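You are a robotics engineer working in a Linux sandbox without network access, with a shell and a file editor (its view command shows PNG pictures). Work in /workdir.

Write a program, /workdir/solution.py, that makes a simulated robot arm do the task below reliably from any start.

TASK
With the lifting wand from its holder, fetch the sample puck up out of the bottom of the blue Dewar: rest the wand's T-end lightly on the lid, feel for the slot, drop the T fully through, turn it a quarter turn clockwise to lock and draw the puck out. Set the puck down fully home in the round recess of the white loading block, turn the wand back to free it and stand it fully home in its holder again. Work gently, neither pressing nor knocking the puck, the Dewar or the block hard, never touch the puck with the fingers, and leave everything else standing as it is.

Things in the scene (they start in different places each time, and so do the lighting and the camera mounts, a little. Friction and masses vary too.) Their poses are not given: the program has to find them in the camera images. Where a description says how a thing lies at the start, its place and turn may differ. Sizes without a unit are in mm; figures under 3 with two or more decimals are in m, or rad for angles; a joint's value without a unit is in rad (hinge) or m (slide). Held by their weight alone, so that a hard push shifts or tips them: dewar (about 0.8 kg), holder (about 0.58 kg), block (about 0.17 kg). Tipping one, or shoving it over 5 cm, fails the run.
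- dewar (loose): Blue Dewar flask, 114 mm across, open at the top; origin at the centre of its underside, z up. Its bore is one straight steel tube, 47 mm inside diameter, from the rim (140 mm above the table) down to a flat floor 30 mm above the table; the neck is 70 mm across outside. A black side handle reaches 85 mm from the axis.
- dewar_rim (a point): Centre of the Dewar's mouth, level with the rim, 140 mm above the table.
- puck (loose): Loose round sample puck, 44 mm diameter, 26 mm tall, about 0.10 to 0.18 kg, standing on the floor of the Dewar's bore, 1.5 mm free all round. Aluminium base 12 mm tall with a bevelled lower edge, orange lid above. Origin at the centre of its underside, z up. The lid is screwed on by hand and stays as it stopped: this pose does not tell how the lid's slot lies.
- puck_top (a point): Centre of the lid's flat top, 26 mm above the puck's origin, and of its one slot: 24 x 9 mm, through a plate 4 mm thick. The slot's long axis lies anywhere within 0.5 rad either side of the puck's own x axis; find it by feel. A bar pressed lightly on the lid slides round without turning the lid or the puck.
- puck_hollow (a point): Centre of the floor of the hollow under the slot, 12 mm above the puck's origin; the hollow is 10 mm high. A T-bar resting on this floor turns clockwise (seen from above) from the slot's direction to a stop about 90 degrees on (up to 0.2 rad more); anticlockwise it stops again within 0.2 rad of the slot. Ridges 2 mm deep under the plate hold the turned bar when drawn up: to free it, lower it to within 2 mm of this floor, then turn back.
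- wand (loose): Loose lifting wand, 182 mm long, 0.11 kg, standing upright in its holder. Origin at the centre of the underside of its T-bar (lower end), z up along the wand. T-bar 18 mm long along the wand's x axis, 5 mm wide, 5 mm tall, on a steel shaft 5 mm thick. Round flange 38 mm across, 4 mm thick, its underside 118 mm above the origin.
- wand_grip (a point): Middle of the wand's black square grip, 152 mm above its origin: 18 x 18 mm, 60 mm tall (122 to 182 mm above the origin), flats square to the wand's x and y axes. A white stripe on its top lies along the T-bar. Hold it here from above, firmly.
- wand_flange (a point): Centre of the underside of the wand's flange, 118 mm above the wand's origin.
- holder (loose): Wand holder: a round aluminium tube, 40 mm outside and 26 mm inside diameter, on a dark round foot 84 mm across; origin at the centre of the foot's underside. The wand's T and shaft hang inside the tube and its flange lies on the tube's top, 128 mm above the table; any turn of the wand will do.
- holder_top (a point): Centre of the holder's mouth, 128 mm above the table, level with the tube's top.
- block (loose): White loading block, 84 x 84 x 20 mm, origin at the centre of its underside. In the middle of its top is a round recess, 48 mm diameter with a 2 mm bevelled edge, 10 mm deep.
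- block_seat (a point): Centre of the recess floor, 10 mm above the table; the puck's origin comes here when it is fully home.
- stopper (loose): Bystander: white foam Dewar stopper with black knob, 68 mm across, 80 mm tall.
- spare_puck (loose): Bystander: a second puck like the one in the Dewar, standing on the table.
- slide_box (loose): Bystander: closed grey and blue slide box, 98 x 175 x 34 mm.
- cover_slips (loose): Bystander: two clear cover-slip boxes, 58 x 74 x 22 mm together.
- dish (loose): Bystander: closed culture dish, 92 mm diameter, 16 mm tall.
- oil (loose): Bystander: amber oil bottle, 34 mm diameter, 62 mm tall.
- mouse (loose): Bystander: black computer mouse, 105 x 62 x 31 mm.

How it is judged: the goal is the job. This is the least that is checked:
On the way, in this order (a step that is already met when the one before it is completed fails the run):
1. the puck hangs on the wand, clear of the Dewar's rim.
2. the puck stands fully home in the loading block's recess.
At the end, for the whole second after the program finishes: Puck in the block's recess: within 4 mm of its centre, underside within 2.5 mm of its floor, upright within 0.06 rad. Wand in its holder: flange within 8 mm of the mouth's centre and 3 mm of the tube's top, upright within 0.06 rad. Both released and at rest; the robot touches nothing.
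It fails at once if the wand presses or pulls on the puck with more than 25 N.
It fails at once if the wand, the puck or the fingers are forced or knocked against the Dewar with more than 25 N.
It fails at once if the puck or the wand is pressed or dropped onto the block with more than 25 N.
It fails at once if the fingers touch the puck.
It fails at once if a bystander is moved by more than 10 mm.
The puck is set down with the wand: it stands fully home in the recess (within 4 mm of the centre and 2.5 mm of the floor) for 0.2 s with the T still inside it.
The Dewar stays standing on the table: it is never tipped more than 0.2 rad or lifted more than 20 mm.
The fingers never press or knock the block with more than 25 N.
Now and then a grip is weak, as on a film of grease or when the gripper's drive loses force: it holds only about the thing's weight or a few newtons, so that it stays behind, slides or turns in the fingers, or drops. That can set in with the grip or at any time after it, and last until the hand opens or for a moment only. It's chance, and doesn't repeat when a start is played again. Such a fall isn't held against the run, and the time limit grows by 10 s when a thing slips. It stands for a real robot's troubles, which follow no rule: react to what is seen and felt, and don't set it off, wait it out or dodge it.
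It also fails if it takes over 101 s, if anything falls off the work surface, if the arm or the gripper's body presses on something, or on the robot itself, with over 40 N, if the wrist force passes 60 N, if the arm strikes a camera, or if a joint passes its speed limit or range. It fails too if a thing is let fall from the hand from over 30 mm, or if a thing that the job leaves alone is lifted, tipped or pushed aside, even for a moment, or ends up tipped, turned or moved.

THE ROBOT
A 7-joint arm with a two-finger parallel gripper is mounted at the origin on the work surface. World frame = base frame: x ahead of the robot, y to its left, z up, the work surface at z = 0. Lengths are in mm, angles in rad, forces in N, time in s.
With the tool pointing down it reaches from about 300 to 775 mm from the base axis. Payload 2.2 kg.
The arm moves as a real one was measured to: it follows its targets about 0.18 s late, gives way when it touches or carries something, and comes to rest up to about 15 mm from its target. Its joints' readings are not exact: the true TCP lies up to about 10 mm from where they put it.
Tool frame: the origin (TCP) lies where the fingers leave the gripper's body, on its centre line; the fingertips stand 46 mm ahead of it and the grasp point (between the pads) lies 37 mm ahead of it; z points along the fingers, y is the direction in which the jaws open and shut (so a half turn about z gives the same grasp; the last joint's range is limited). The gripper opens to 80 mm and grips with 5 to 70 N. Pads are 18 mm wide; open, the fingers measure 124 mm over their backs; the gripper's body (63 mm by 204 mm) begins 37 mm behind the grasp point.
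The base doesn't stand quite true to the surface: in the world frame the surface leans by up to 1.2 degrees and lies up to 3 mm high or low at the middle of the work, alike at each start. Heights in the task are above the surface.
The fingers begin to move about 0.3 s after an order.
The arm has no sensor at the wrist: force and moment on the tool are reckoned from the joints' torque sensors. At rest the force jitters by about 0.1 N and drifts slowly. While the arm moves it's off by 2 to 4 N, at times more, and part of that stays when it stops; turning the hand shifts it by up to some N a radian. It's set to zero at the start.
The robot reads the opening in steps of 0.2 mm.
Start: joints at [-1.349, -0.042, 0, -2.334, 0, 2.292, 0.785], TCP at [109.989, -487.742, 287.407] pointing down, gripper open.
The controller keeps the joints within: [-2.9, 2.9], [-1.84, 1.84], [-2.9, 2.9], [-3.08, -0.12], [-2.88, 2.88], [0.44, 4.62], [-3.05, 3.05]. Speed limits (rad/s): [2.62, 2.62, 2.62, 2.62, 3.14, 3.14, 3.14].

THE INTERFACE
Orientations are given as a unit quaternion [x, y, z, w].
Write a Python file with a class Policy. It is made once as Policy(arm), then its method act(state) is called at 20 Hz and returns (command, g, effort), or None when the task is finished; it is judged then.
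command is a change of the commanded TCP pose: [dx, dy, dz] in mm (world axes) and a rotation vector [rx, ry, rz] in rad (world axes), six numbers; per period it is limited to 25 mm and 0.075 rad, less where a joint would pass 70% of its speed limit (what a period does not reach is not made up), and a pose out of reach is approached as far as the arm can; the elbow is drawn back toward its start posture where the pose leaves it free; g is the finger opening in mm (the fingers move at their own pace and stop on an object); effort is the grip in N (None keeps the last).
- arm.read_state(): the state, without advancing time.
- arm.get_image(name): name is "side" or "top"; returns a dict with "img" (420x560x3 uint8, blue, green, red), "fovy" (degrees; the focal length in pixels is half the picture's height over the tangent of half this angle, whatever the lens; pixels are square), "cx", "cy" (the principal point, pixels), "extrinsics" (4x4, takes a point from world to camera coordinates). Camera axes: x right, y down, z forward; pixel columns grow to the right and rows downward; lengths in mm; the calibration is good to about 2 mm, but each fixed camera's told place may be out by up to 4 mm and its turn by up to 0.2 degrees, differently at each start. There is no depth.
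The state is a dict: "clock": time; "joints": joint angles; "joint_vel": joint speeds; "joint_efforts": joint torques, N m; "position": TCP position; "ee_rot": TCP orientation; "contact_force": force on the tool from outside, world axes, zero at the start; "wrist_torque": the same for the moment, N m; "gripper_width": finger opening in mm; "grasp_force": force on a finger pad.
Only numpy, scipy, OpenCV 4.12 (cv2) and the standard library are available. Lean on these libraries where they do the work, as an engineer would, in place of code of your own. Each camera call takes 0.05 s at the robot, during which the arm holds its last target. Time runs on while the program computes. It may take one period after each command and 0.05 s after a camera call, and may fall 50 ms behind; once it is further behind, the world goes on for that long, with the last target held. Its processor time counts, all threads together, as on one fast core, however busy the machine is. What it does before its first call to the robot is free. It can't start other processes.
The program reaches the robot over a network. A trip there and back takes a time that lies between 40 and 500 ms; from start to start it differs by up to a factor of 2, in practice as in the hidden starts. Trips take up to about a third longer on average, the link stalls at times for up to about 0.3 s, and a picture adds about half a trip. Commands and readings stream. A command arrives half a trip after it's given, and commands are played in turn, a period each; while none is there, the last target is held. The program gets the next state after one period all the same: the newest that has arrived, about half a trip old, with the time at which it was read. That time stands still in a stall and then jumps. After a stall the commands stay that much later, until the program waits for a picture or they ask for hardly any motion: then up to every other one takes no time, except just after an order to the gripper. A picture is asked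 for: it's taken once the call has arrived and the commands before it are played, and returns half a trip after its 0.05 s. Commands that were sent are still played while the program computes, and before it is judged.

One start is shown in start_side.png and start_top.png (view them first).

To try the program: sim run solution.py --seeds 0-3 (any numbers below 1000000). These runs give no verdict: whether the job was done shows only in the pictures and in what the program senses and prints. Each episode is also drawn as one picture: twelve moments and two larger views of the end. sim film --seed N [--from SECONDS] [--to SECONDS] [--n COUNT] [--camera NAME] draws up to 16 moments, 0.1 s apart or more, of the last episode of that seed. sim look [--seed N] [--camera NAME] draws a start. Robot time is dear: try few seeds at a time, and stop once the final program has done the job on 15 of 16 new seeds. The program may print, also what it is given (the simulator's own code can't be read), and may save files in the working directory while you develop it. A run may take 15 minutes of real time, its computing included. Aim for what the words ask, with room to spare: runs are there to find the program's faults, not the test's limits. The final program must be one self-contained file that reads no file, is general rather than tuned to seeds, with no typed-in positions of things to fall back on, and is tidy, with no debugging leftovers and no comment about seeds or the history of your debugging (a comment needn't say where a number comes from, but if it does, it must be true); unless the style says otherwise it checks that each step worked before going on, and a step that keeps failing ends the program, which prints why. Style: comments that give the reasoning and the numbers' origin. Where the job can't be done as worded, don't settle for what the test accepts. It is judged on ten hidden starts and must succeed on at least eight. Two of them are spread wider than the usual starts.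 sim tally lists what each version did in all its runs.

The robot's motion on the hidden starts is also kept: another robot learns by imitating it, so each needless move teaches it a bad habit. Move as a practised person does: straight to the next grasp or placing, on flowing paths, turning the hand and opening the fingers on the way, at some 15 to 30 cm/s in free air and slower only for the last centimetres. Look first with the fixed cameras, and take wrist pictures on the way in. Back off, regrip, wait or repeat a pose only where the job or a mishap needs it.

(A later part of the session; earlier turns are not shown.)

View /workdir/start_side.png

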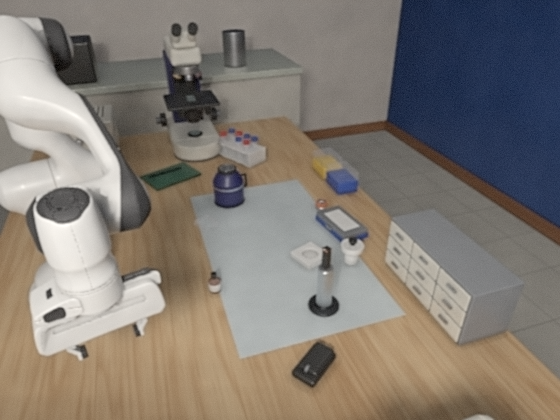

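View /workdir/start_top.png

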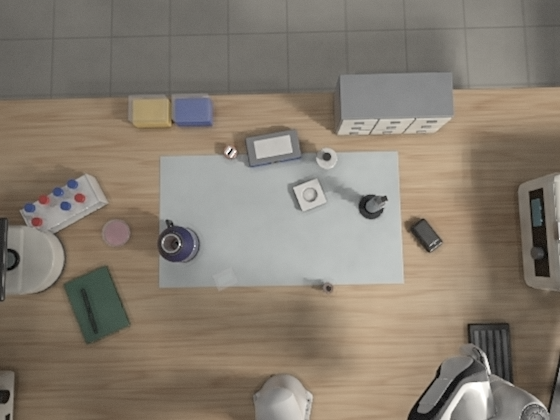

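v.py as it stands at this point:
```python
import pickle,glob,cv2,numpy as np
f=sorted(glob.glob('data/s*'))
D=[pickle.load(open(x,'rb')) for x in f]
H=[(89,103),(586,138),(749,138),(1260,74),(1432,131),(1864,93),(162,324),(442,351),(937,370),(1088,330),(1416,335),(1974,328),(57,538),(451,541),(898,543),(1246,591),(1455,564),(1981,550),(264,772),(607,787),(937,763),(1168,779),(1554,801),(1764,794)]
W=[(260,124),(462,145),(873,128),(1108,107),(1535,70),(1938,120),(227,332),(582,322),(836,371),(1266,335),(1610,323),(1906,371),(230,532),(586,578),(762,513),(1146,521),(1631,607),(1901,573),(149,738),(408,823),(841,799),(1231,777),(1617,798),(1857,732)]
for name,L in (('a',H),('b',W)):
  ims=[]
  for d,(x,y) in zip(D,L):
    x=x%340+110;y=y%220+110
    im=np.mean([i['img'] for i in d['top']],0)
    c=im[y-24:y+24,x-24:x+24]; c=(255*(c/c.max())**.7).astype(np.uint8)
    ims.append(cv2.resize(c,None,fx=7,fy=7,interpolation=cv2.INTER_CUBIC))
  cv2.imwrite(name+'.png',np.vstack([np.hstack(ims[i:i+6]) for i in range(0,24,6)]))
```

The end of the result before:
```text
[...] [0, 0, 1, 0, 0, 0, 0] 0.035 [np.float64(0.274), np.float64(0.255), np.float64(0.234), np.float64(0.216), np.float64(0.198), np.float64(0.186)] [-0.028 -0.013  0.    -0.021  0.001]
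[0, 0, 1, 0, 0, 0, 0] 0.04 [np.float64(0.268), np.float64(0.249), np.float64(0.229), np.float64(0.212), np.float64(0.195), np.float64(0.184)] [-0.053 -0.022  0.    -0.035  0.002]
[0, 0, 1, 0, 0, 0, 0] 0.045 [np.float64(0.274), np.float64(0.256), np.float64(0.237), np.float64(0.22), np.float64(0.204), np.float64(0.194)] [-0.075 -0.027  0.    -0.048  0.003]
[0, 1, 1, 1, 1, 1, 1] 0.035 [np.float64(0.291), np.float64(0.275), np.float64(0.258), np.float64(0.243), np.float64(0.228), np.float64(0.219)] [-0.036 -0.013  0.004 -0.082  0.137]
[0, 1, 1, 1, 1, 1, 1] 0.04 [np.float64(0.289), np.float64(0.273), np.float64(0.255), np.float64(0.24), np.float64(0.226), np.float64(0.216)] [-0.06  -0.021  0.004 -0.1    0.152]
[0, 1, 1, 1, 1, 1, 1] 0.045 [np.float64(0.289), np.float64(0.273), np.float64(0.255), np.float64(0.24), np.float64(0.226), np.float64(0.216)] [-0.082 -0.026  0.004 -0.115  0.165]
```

```bash
cd /workdir; sed -i '/^for W in/,$d' a3.py; cat > a4.py <<'E'
exec(open('a3.py').read())
best=(9,)
for W in ([0,1,1,1,1,1,0],[0,0,1,0,0,0,0],[0,0,1,0,1,0,0]):
  for k in (.027,.03,.033,.036,.04):
    qc=QC(k,np.array(W))
    rs=[(float(fit(qc,d)[1][ok].std()),d) for d in (4.5,5,5.5,6,6.5,7)]
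    print(W,k,np.array(rs)[:,0])
    if min(rs)[0]<best[0]: best=(*min(rs),qc)
x,r,A=fit(best[2],best[1]);print(x[:6],x[6:13],x[13:19],x[19:26],x[26],x[-7:],r[ok].std(0),sep='\n')
tau=A[:,:,:26]@x[:26]
plot(t,[('q%d'%(j+1),np.c_[tau[:,j].clip(-3,3),r[:,j].clip(-3,3),(qd[:,j]*30).clip(-1,1)]) for j in range(7)],H=200)
E
python3 a4.py
```

View /workdir/p.png

```text
[0, 1, 1, 1, 1, 1, 0] 0.027 [0.235 0.229 0.229 0.233 0.239 0.248]
[0, 1, 1, 1, 1, 1, 0] 0.03 [0.229 0.223 0.223 0.227 0.234 0.243]
[0, 1, 1, 1, 1, 1, 0] 0.033 [0.195 0.188 0.188 0.193 0.201 0.212]
[0, 1, 1, 1, 1, 1, 0] 0.036 [0.181 0.174 0.175 0.181 0.189 0.201]
[0, 1, 1, 1, 1, 1, 0] 0.04 [0.188 0.182 0.183 0.189 0.197 0.208]
[0, 0, 1, 0, 0, 0, 0] 0.027 [0.235 0.229 0.229 0.233 0.24  0.248]
[0, 0, 1, 0, 0, 0, 0] 0.03 [0.234 0.228 0.228 0.232 0.238 0.247]
[0, 0, 1, 0, 0, 0, 0] 0.033 [0.21  0.203 0.202 0.207 0.214 0.224]
[0, 0, 1, 0, 0, 0, 0] 0.036 [0.181 0.173 0.173 0.179 0.188 0.199]
[0, 0, 1, 0, 0, 0, 0] 0.04 [0.184 0.178 0.178 0.185 0.193 0.204]
[0, 0, 1, 0, 1, 0, 0] 0.027 [0.235 0.229 0.229 0.233 0.239 0.248]
[0, 0, 1, 0, 1, 0, 0] 0.03 [0.232 0.226 0.225 0.229 0.236 0.245]
[0, 0, 1, 0, 1, 0, 0] 0.033 [0.196 0.189 0.189 0.194 0.201 0.212]
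[0, 0, 1, 0, 1, 0, 0] 0.036 [0.175 0.168 0.168 0.175 0.183 0.195]
[0, 0, 1, 0, 1, 0, 0] 0.04 [0.184 0.178 0.179 0.185 0.193 0.205]
[201.953 189.125 383.446  18.9    12.958   8.728]
[47.589 39.754 41.913 32.131 32.154 22.741 12.649]
[11.451 21.417 32.816  3.748  2.043  0.781]
[3.177 7.385 1.567 6.149 2.739 1.084 1.249]
-1.0681856909169767
[ -0.05  -65.844  -0.031  57.08   -0.849  83.963  -0.052]
[0.266 0.132 0.243 0.152 0.093 0.101 0.091]
```

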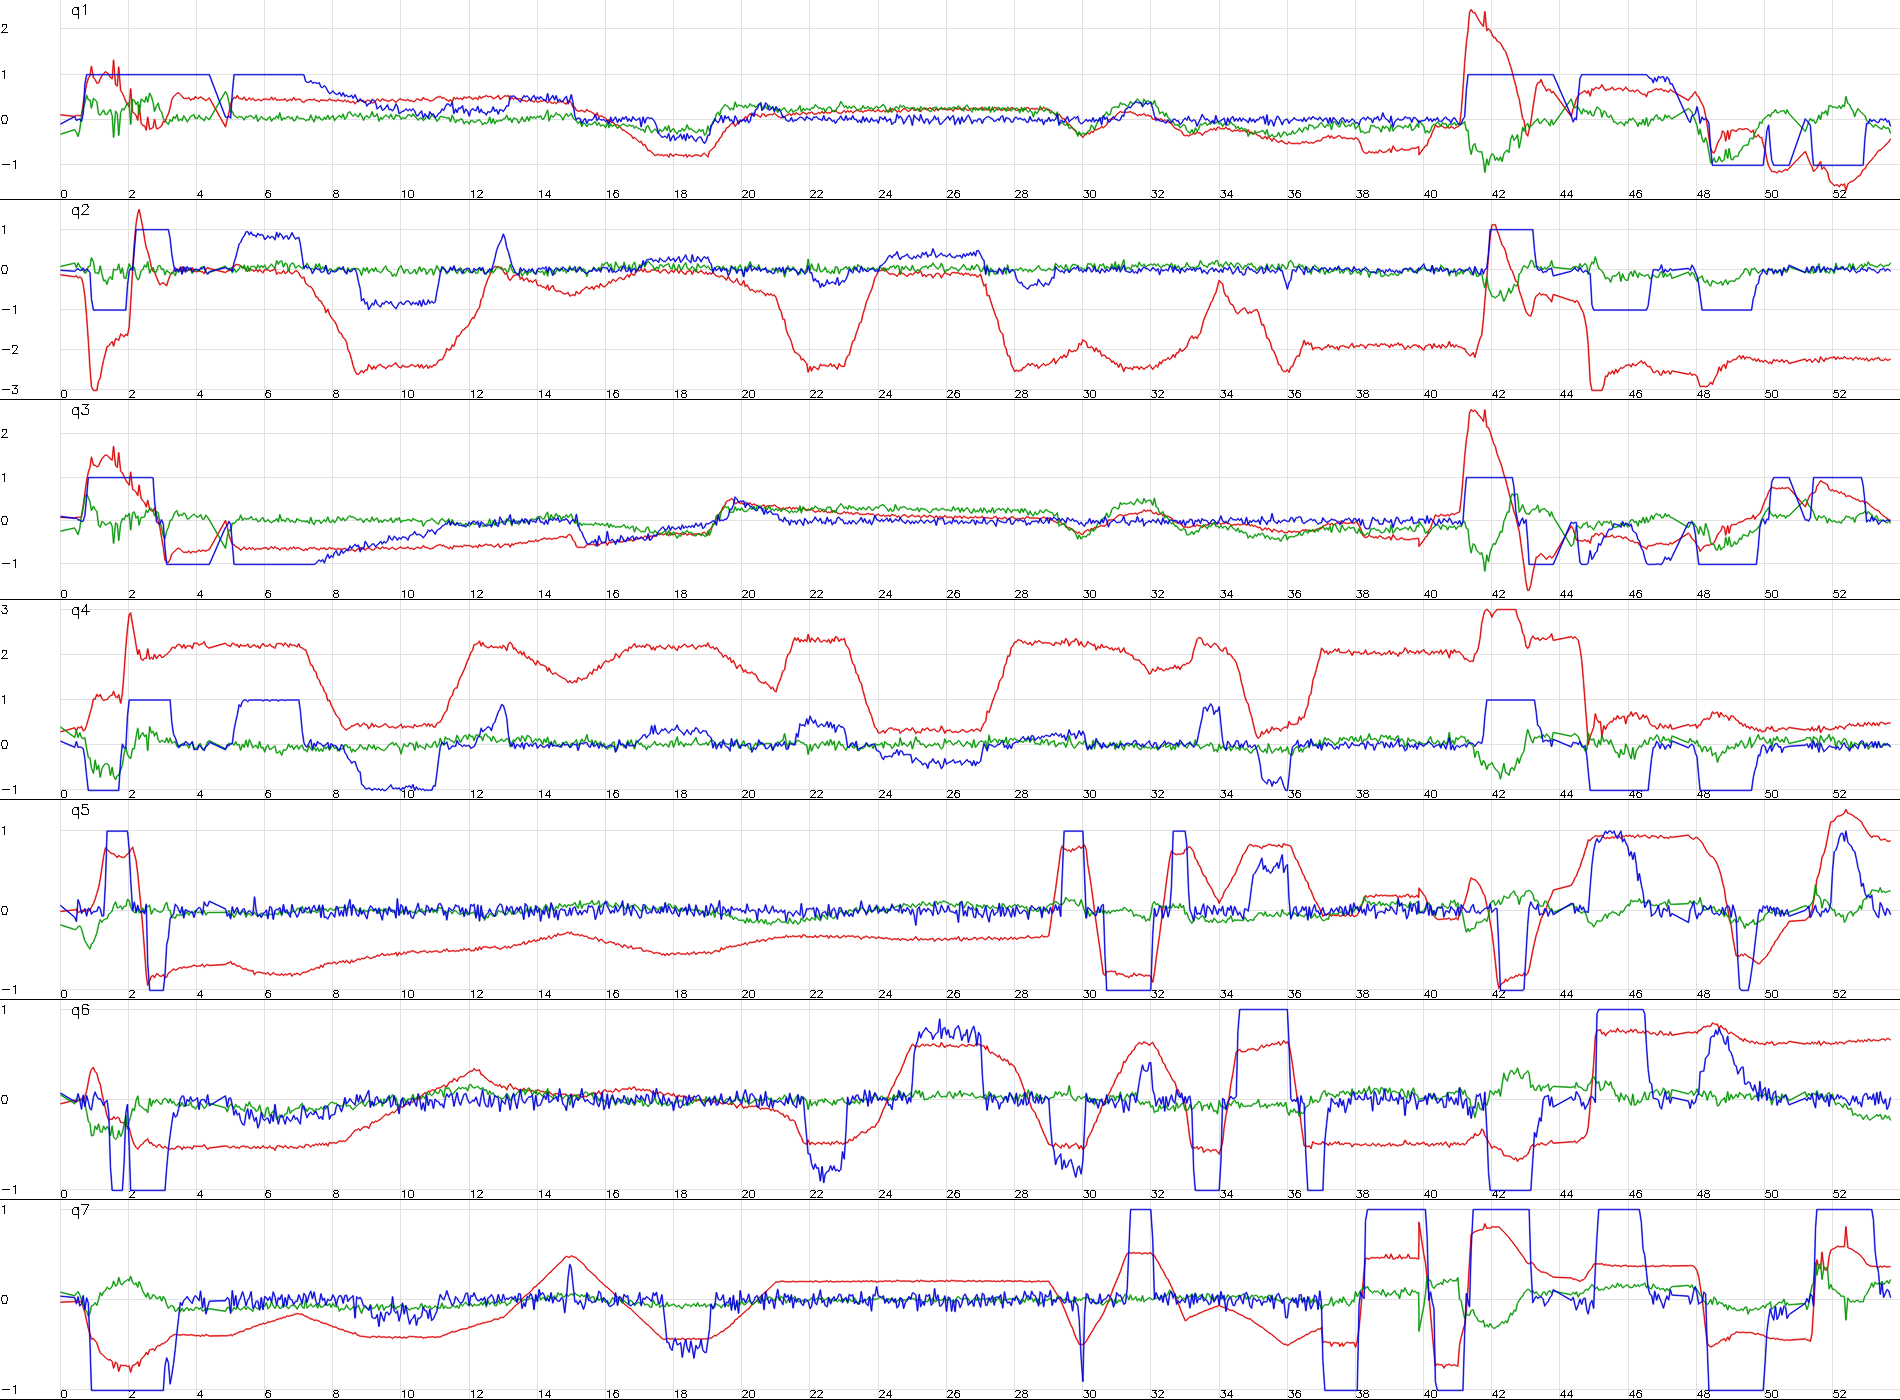

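```bash
cd /workdir; cat > a4.py <<'E'
exec(open('a3.py').read())
J0=J.copy();Z=np.array([fk(x)[1][:,2] for x in q])
best=(9,)
for W in ([0,1,1,1,1,1,0],[0,0,1,0,0,0,0],[0,0,1,0,1,0,0]):
 for k in (.035,.0375,.04):
  qc=QC(k,np.array(W))
  for off in (0,-.066,-.11):
    J=J0.copy();J[:,:3]+=np.cross(J0[:,3:],off*Z[:,:,None],axis=1)
    rs=[(float(fit(qc,d)[1][ok].std()),d) for d in (5,5.25,5.5)]
    print(W,k,off,np.array(rs)[:,0])
    if min(rs)[0]<best[0]: best=(*min(rs),qc,J)
J=best[3]
x,r,A=fit(best[2],best[1]);print(x[:6],x[6:13],x[13:19],x[19:26],x[26],x[-7:],r[ok].std(0),sep='\n')
x0=np.array([400,400,400,15,15,15,40,30,50,25,35,25,10,37,37,37,2,2,2,4,6,5,5,3,2,1.])
tau=A[:,:,:26]@x0
y=(te-tau+Jw);B=A[:,:,27:];r=y-B@np.linalg.lstsq(B[ok].reshape(-1,35),y[ok].ravel(),rcond=1e-6)[0];print(r[ok].std(0))
plot(t,[('q%d'%(j+1),np.c_[tau[:,j].clip(-3,3),r[:,j].clip(-3,3),(qd[:,j]*30).clip(-1,1)]) for j in range(7)],H=200)
E
python3 a4.py
```

View /workdir/p.png

```text
[0, 1, 1, 1, 1, 1, 0] 0.035 0 [0.175 0.174 0.175]
[0, 1, 1, 1, 1, 1, 0] 0.035 -0.066 [0.169 0.167 0.168]
[0, 1, 1, 1, 1, 1, 0] 0.035 -0.11 [0.17  0.169 0.169]
[0, 1, 1, 1, 1, 1, 0] 0.0375 0 [0.177 0.176 0.177]
[0, 1, 1, 1, 1, 1, 0] 0.0375 -0.066 [0.169 0.168 0.168]
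[0, 1, 1, 1, 1, 1, 0] 0.0375 -0.11 [0.17  0.169 0.169]
[0, 1, 1, 1, 1, 1, 0] 0.04 0 [0.182 0.182 0.183]
[0, 1, 1, 1, 1, 1, 0] 0.04 -0.066 [0.173 0.172 0.173]
[0, 1, 1, 1, 1, 1, 0] 0.04 -0.11 [0.174 0.173 0.173]
[0, 0, 1, 0, 0, 0, 0] 0.035 0 [0.179 0.178 0.178]
[0, 0, 1, 0, 0, 0, 0] 0.035 -0.066 [0.173 0.172 0.172]
[0, 0, 1, 0, 0, 0, 0] 0.035 -0.11 [0.174 0.173 0.173]
[0, 0, 1, 0, 0, 0, 0] 0.0375 0 [0.173 0.172 0.173]
[0, 0, 1, 0, 0, 0, 0] 0.0375 -0.066 [0.166 0.165 0.165]
[0, 0, 1, 0, 0, 0, 0] 0.0375 -0.11 [0.167 0.166 0.167]
[0, 0, 1, 0, 0, 0, 0] 0.04 0 [0.178 0.177 0.178]
[0, 0, 1, 0, 0, 0, 0] 0.04 -0.066 [0.17  0.169 0.169]
[0, 0, 1, 0, 0, 0, 0] 0.04 -0.11 [0.171 0.17  0.17 ]
[0, 0, 1, 0, 1, 0, 0] 0.035 0 [0.169 0.169 0.169]
[0, 0, 1, 0, 1, 0, 0] 0.035 -0.066 [0.164 0.163 0.163]
[0, 0, 1, 0, 1, 0, 0] 0.035 -0.11 [0.166 0.164 0.165]
[0, 0, 1, 0, 1, 0, 0] 0.0375 0 [0.171 0.17  0.171]
[0, 0, 1, 0, 1, 0, 0] 0.0375 -0.066 [0.164 0.163 0.163]
[0, 0, 1, 0, 1, 0, 0] 0.0375 -0.11 [0.165 0.164 0.164]
[0, 0, 1, 0, 1, 0, 0] 0.04 0 [0.178 0.178 0.179]
[0, 0, 1, 0, 1, 0, 0] 0.04 -0.066 [0.17  0.169 0.169]
[0, 0, 1, 0, 1, 0, 0] 0.04 -0.11 [0.17  0.169 0.17 ]
[245.439 227.278 389.056  19.53   14.649   8.881]
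[36.922 35.047 34.619 32.097 31.949 22.021 12.593]
[ 8.531 21.869 31.372  3.455  1.742  0.721]
[2.331 6.712 1.336 5.855 2.27  1.231 1.052]
-1.0680782278666499
[ -0.098 -66.223  -0.016  57.584  -0.656  81.946  -0.052]
[0.262 0.127 0.22  0.152 0.09  0.11  0.092]
[0.608 0.167 0.51  0.149 0.125 0.088 0.193]
```

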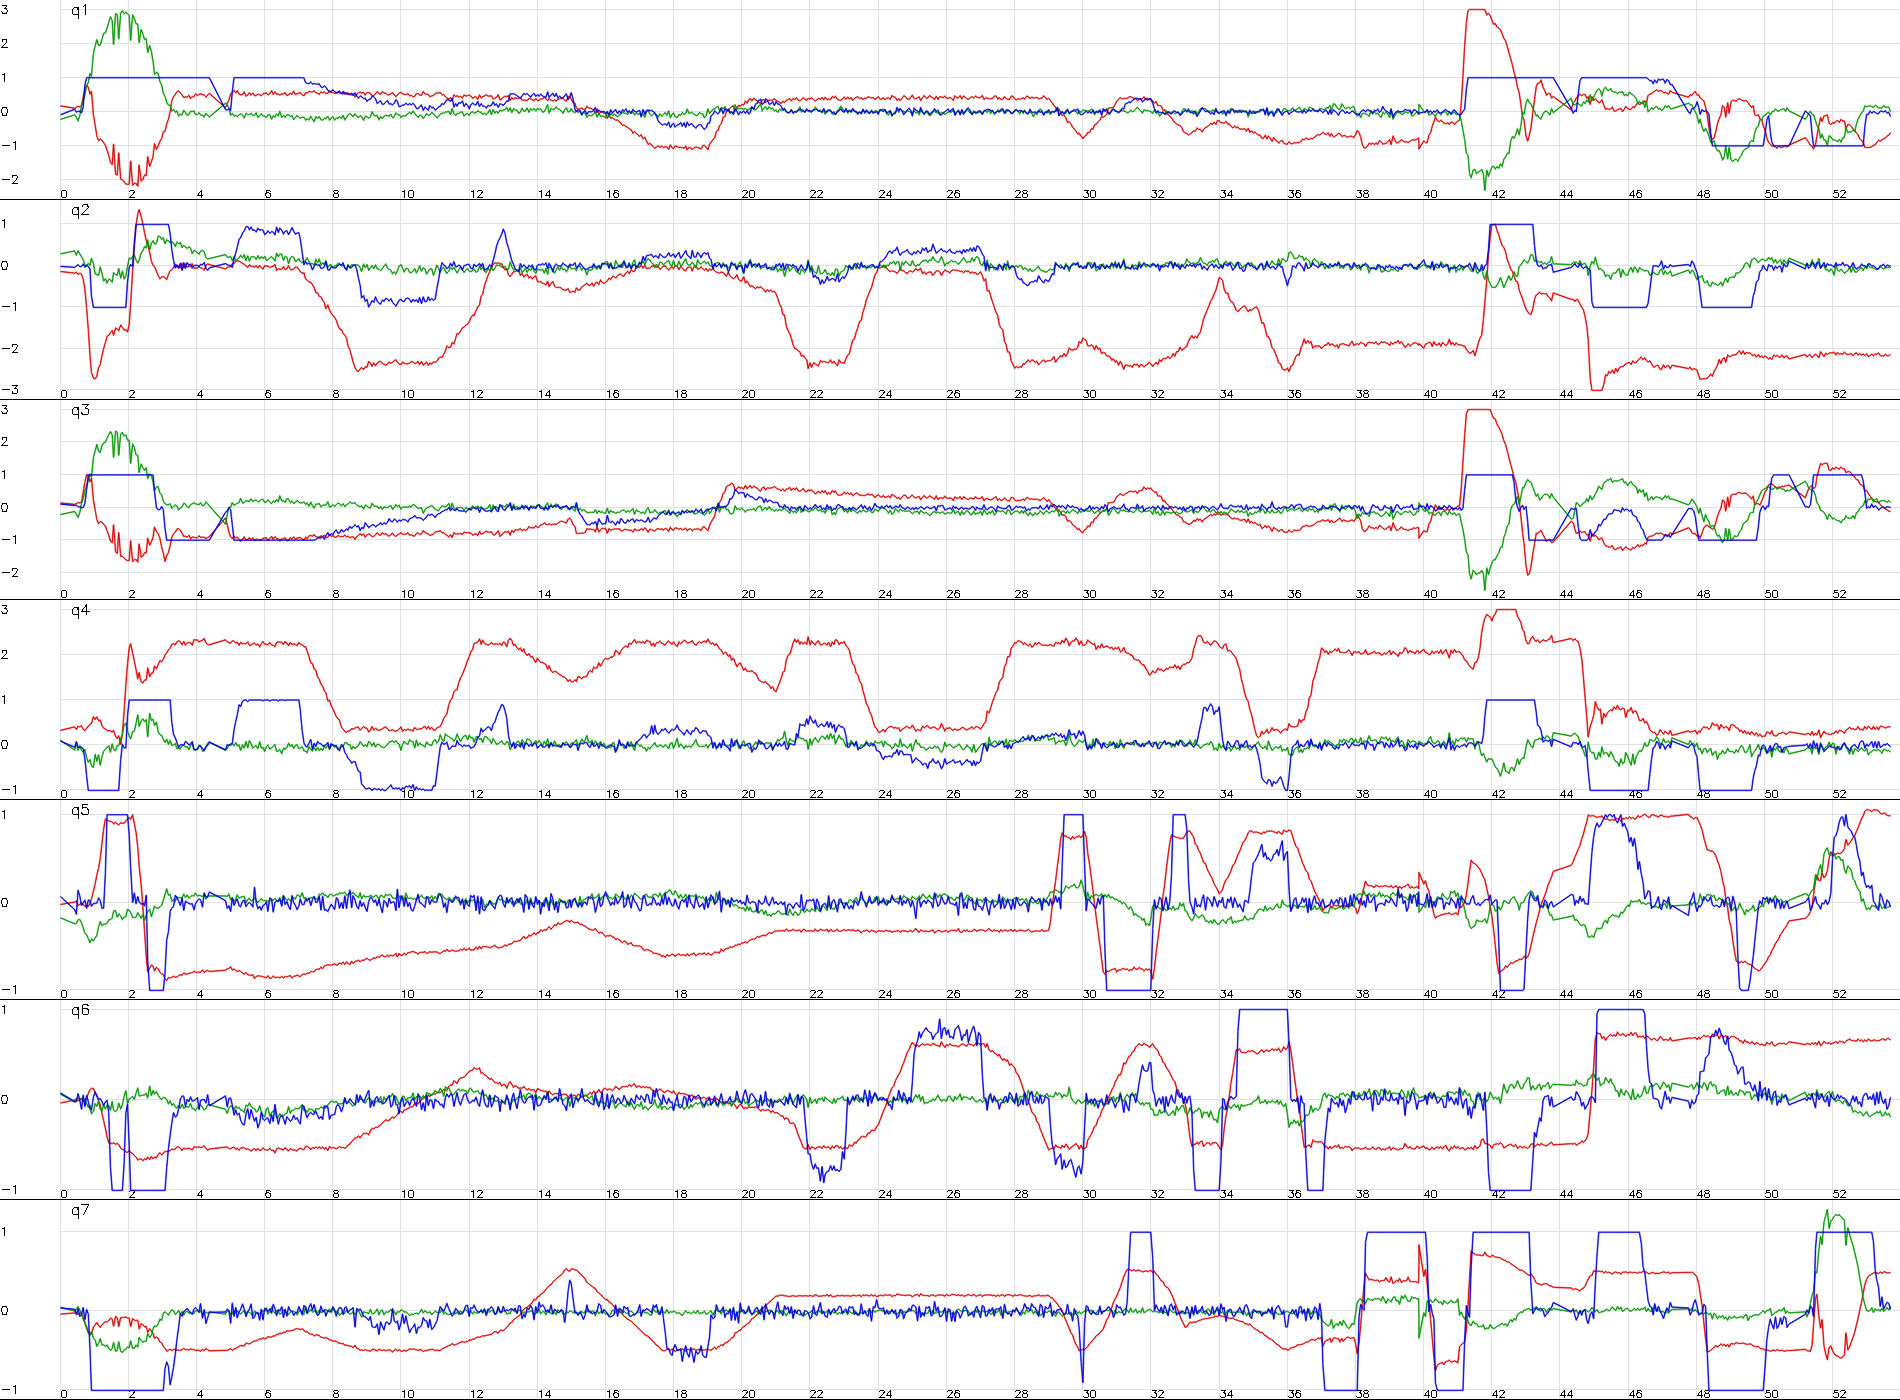

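```bash
cd /workdir; cat > v.py <<'E'
import pickle,glob,cv2,numpy as np
log,ims=pickle.load(open('logs/sysid.pkl','rb'))
r=lambda a:cv2.resize(a,None,fx=1.8,fy=1.8,interpolation=cv2.INTER_CUBIC)
cv2.imwrite('a.png',np.vstack([np.hstack([r(ims[i][1]['img']),r(ims[i][2]['img'])]) for i in (1,2)]))
d=pickle.load(open('data/s012.pkl','rb'))
cv2.imwrite('b.png',np.hstack([r(d[n][0]['img']) for n in('top','side')]))
E
python3 v.py
```

View /workdir/a.png

View /workdir/b.png

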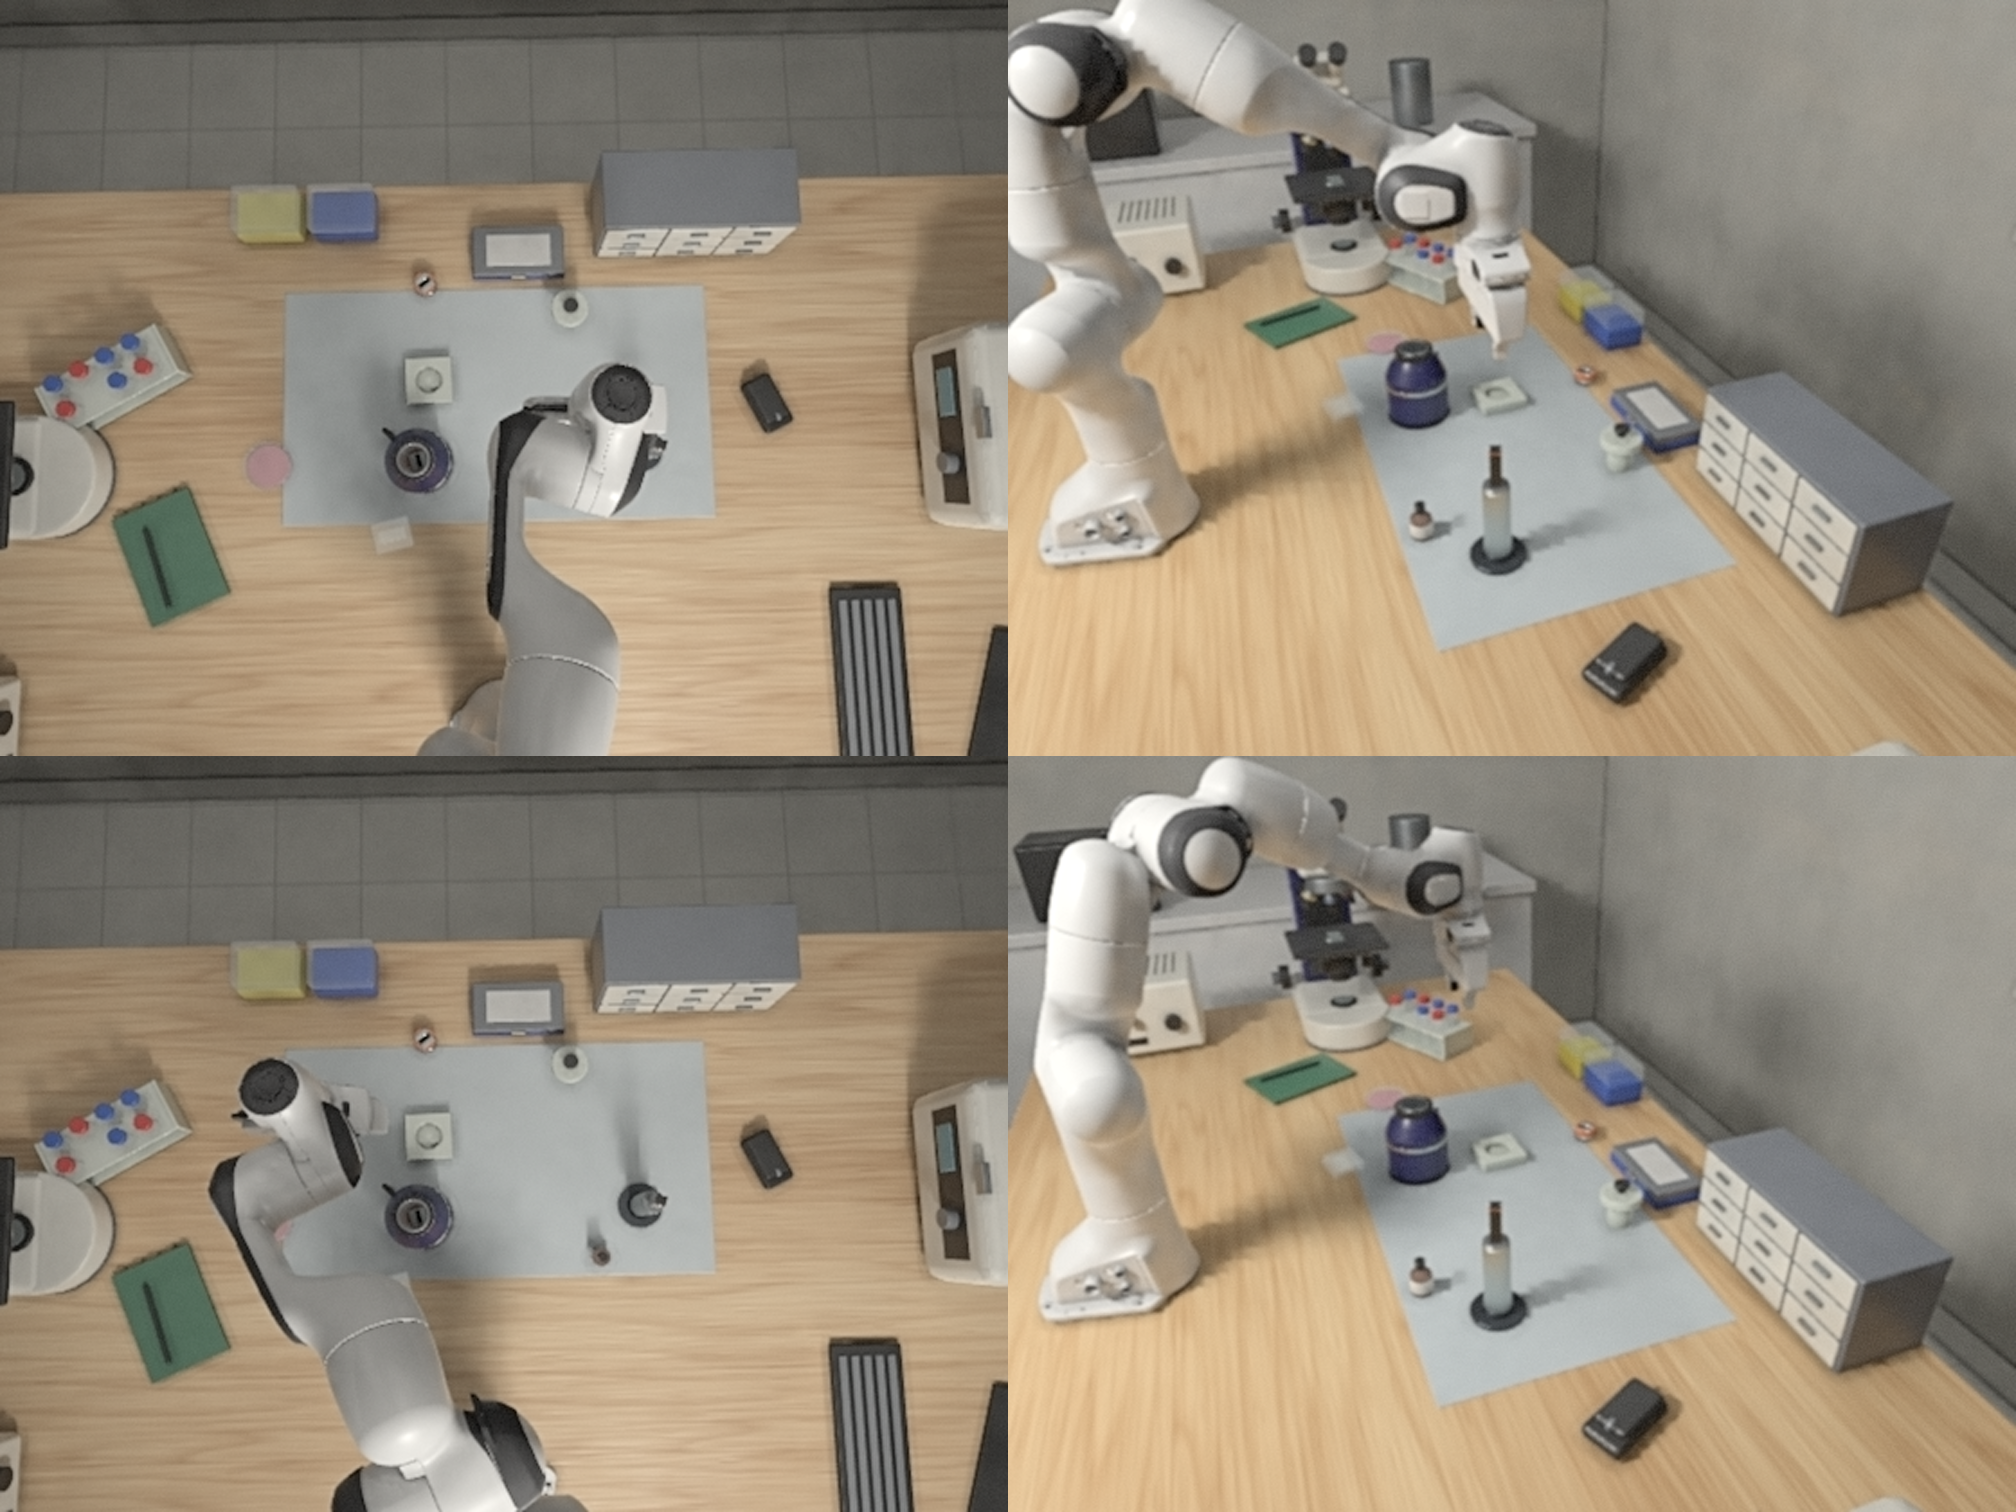

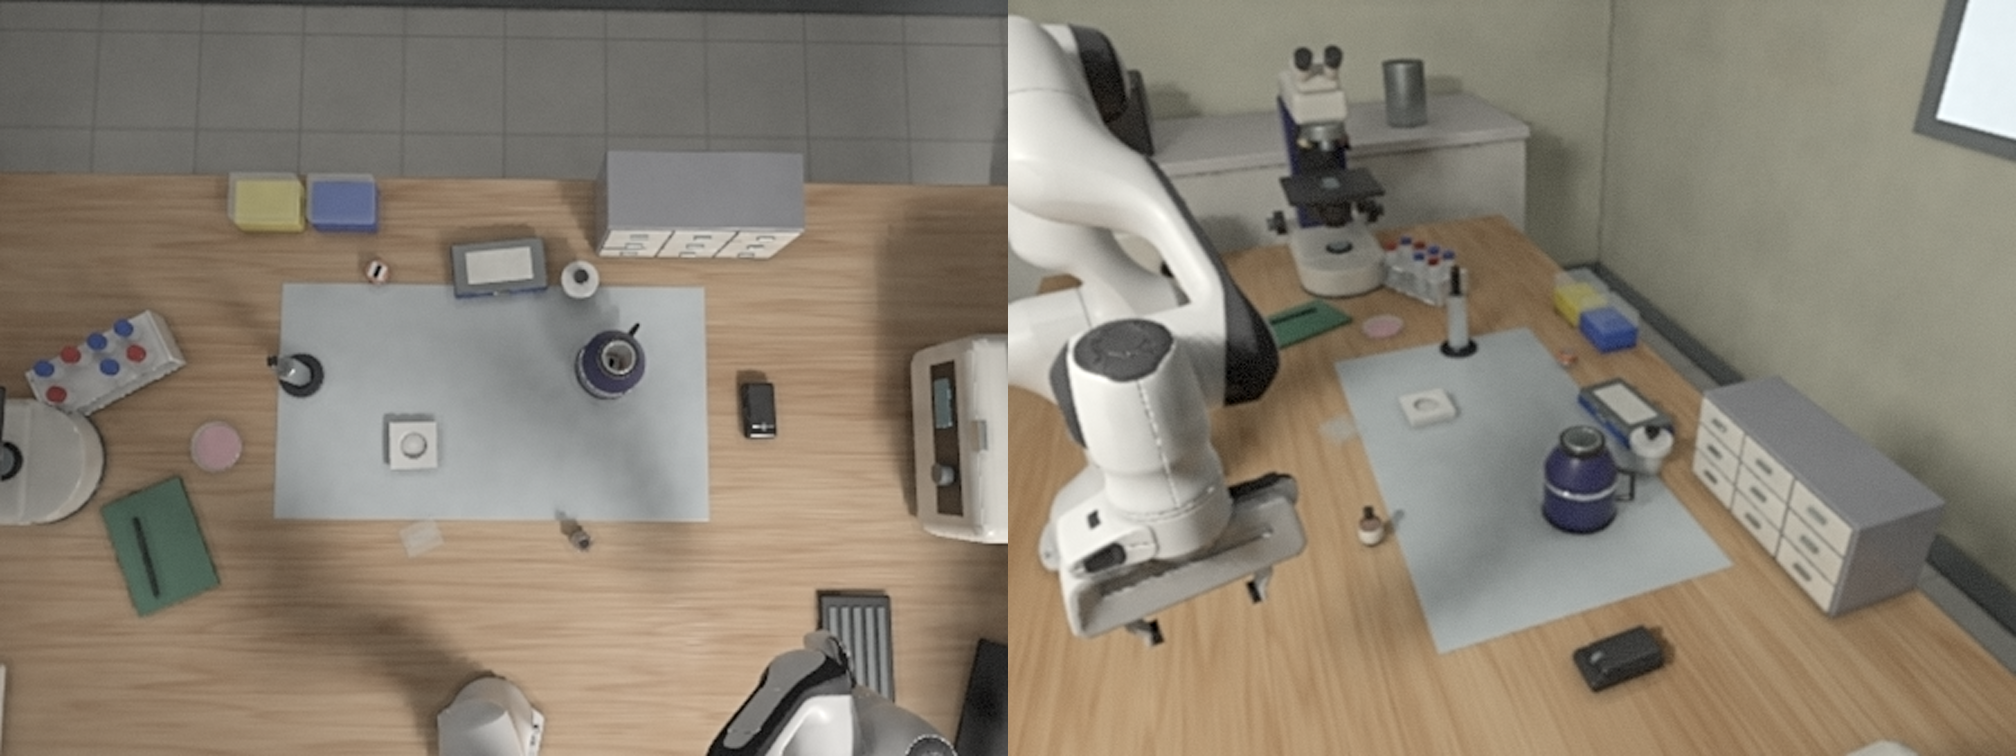

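```bash
cd /workdir; cat > cal.py <<'E'
import pickle,glob,cv2,numpy as np
from scipy.ndimage import map_coordinates,gaussian_filter1d
from scipy.optimize import least_squares
from scipy.spatial.transform import Rotation as R
np.set_printoptions(precision=4,suppress=True,linewidth=160)
D=[pickle.load(open(x,'rb')) for x in sorted(glob.glob('data/s0*'))][:24]
def proj(c,P,d=np.zeros(6),k=np.zeros(4)):
    E=c['extrinsics'];X=P@E[:3,:3].T+E[:3,3]-d[:3];X=R.from_rotvec(d[3:]).apply(X)
    x=X[:,:2]/X[:,2:];x=x*(1+k[0]*(x**2).sum(1,keepdims=True))
    return x*210/np.tan(np.radians(c['fovy'])/2)*(1+k[1])+[c['cx']+k[2],c['cy']+k[3]]
def back(c,u,z=0):
    E=np.linalg.inv(c['extrinsics']);f=210/np.tan(np.radians(c['fovy'])/2)
    r=E[:3,:3]@[(u[0]-c['cx'])/f,(u[1]-c['cy'])/f,1];return E[:3,3]+r*(z-E[2,3])/r[2]
if __name__=='__main__':
  c=D[12]['top'][0]
  C=np.array([back(c,np.array(u)/1.8)[:2] for u in[(282,284),(705,288),(709,520),(275,517)]]);print(C)
  te=np.array([back(c,np.array(u)/1.8)[:2] for u in[(0,173),(1007,186)]]);print(te)
  g0=np.r_[C.ravel(),te[0,0],te[1,0],0,0,0,np.zeros(8)]
  def lines(g):
    C=g[:8].reshape(4,2);L=[(C[i],C[(i+1)%4]) for i in range(4)]+[(np.array([g[8],te[0,1]]),np.array([g[9],te[1,1]]))]
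    return L
  def pts(g,li,s):
    L=np.array(lines(g));xy=L[li,0]+(L[li,1]-L[li,0])*s[:,None]
    return np.c_[xy,g[10]+g[11]*(xy[:,0]-550)+g[12]*xy[:,1]]
  x=np.r_[g0,np.zeros(24*12)];ng=len(g0)
  for it,W in enumerate((9,3,2.5)):
    obs=[]
    for i,d in enumerate(D):
      for ci,n in enumerate(('top','side')):
        im=np.mean([a['img'] for a in d[n]],0);c=d[n][0];gr=im@[.114,.587,.299];ch=(im[...,2]-im[...,0])/gr
        li=np.repeat(np.arange(5),40);s=np.tile(np.linspace(.03,.97,40),5)
        dd=x[ng+12*i+6*ci:][:6];k=x[13+4*ci:][:4]
        u=proj(c,pts(x,li,s),dd,k);tg=proj(c,pts(x,li,s+.001),dd,k)-u;nn=np.c_[-tg[:,1],tg[:,0]]/np.linalg.norm(tg,axis=1)[:,None]
        o=np.arange(-W-2,W+2.01,.1);S=u[:,None]+o[None,:,None]*nn[:,None]
        pr=map_coordinates(im[...,2]-im[...,0],[S[...,1],S[...,0]],order=3);gd=gaussian_filter1d(pr,7,axis=1,order=1)*10
        gd[li<4]*=-1
        j=gd[:,20:-20].argmax(1)+20;ok=(gd[np.arange(200),j]>6)&(u>6).all(1)&(u<[554,414]).all(1)&(j>20)&(j<len(o)-21)
        obs.append((i,ci,c,li[ok],s[ok],(u+o[j][:,None]*nn)[ok],nn[ok]))
    def res(x):
      r=[((proj(c,pts(x,li,s),x[ng+12*i+6*ci:][:6],x[13+4*ci:][:4])-u)*nn).sum(1)/.3 for i,ci,c,li,s,u,nn in obs]
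      r=np.concatenate(r);r=np.sign(r)*np.sqrt(np.log1p(r*r))
      return np.r_[r,(x[ng:].reshape(-1,6)/[2,2,2,.002,.002,.002]).ravel(),x[[14,18]]/.003,x[[15,16,19,20]]/.7]
    from scipy.sparse import lil_matrix
    x=least_squares(res,x,x_scale='jac',max_nfev=12).x
    r=res(x);print(it,len(r),np.median(np.abs(r))*.3,x[:10],x[10:13],x[13:17],x[17:21],x[ng:].reshape(-1,12).std(0),x[ng:].reshape(-1,12).mean(0),sep='\n')
  np.save('cal.npy',x)
E
time python3 cal.py
```

```text
[[ 787.7495  400.964 ]
 [ 785.9154 -399.7085]
 [ 351.1427 -396.0785]
 [ 353.1723  397.5055]]
[[1000.8463  946.8666]
 [ 992.052  -990.9785]]
0
8013
0.09866667793939322
[ 792.1259  401.7553  792.1044 -401.1347  350.3671 -400.6699  350.5908  401.6221  999.7877 1000.1489]
[-2.0946  0.0081  0.0053]
[ 0.0033 -0.0025 -0.0634  0.3003]
[-0.0106 -0.0005 -0.6906  0.1445]
[1.1392 1.2156 1.5816 0.0012 0.0015 0.002  1.1589 1.4765 1.6648 0.0014 0.0015 0.0018]
[-0.0789 -0.0723 -0.0498  0.      0.0001  0.0003 -0.0492  0.0359  0.082  -0.0001 -0.0002 -0.0001]
1
7812
0.09784773126596812
[ 792.6012  401.7271  792.4837 -401.5364  350.5091 -401.0903  350.754   401.6328 1000.489  1000.6173]
[-2.6609  0.0079  0.0048]
[ 0.0033 -0.0027 -0.0571  0.4103]
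[-0.011  -0.0009 -0.7618 -0.0077]
[1.09   1.1215 1.6368 0.0013 0.0015 0.002  1.1649 1.5317 1.657  0.0015 0.0015 0.0017]
[ 0.0267 -0.0435 -0.0481  0.0001 -0.0001  0.0003 -0.0278  0.0347  0.0531 -0.0001 -0.0002 -0.    ]
2
7787
0.09774246570069248
[ 792.6552  401.7806  792.5312 -401.5375  350.5305 -401.0843  350.7827  401.6812 1000.5635 1000.6228]
[-2.7224  0.0079  0.0048]
[ 0.0033 -0.0027 -0.0489  0.4225]
[-0.0108 -0.001  -0.7681 -0.0157]
[1.0687 1.1026 1.6437 0.0013 0.0015 0.002  1.1464 1.547  1.652  0.0015 0.0015 0.0017]
[ 0.0274 -0.0455 -0.0494  0.0001 -0.0001  0.0003 -0.03    0.0357  0.0545 -0.0001 -0.0002 -0.    ]
/workdir/cal.py:30: RuntimeWarning: invalid value encountered in divide
  im=np.mean([a['img'] for a in d[n]],0);c=d[n][0];gr=im@[.114,.587,.299];ch=(im[...,2]-im[...,0])/gr

real	0m27.417s
user	0m47.588s
sys	0m0.305s
```

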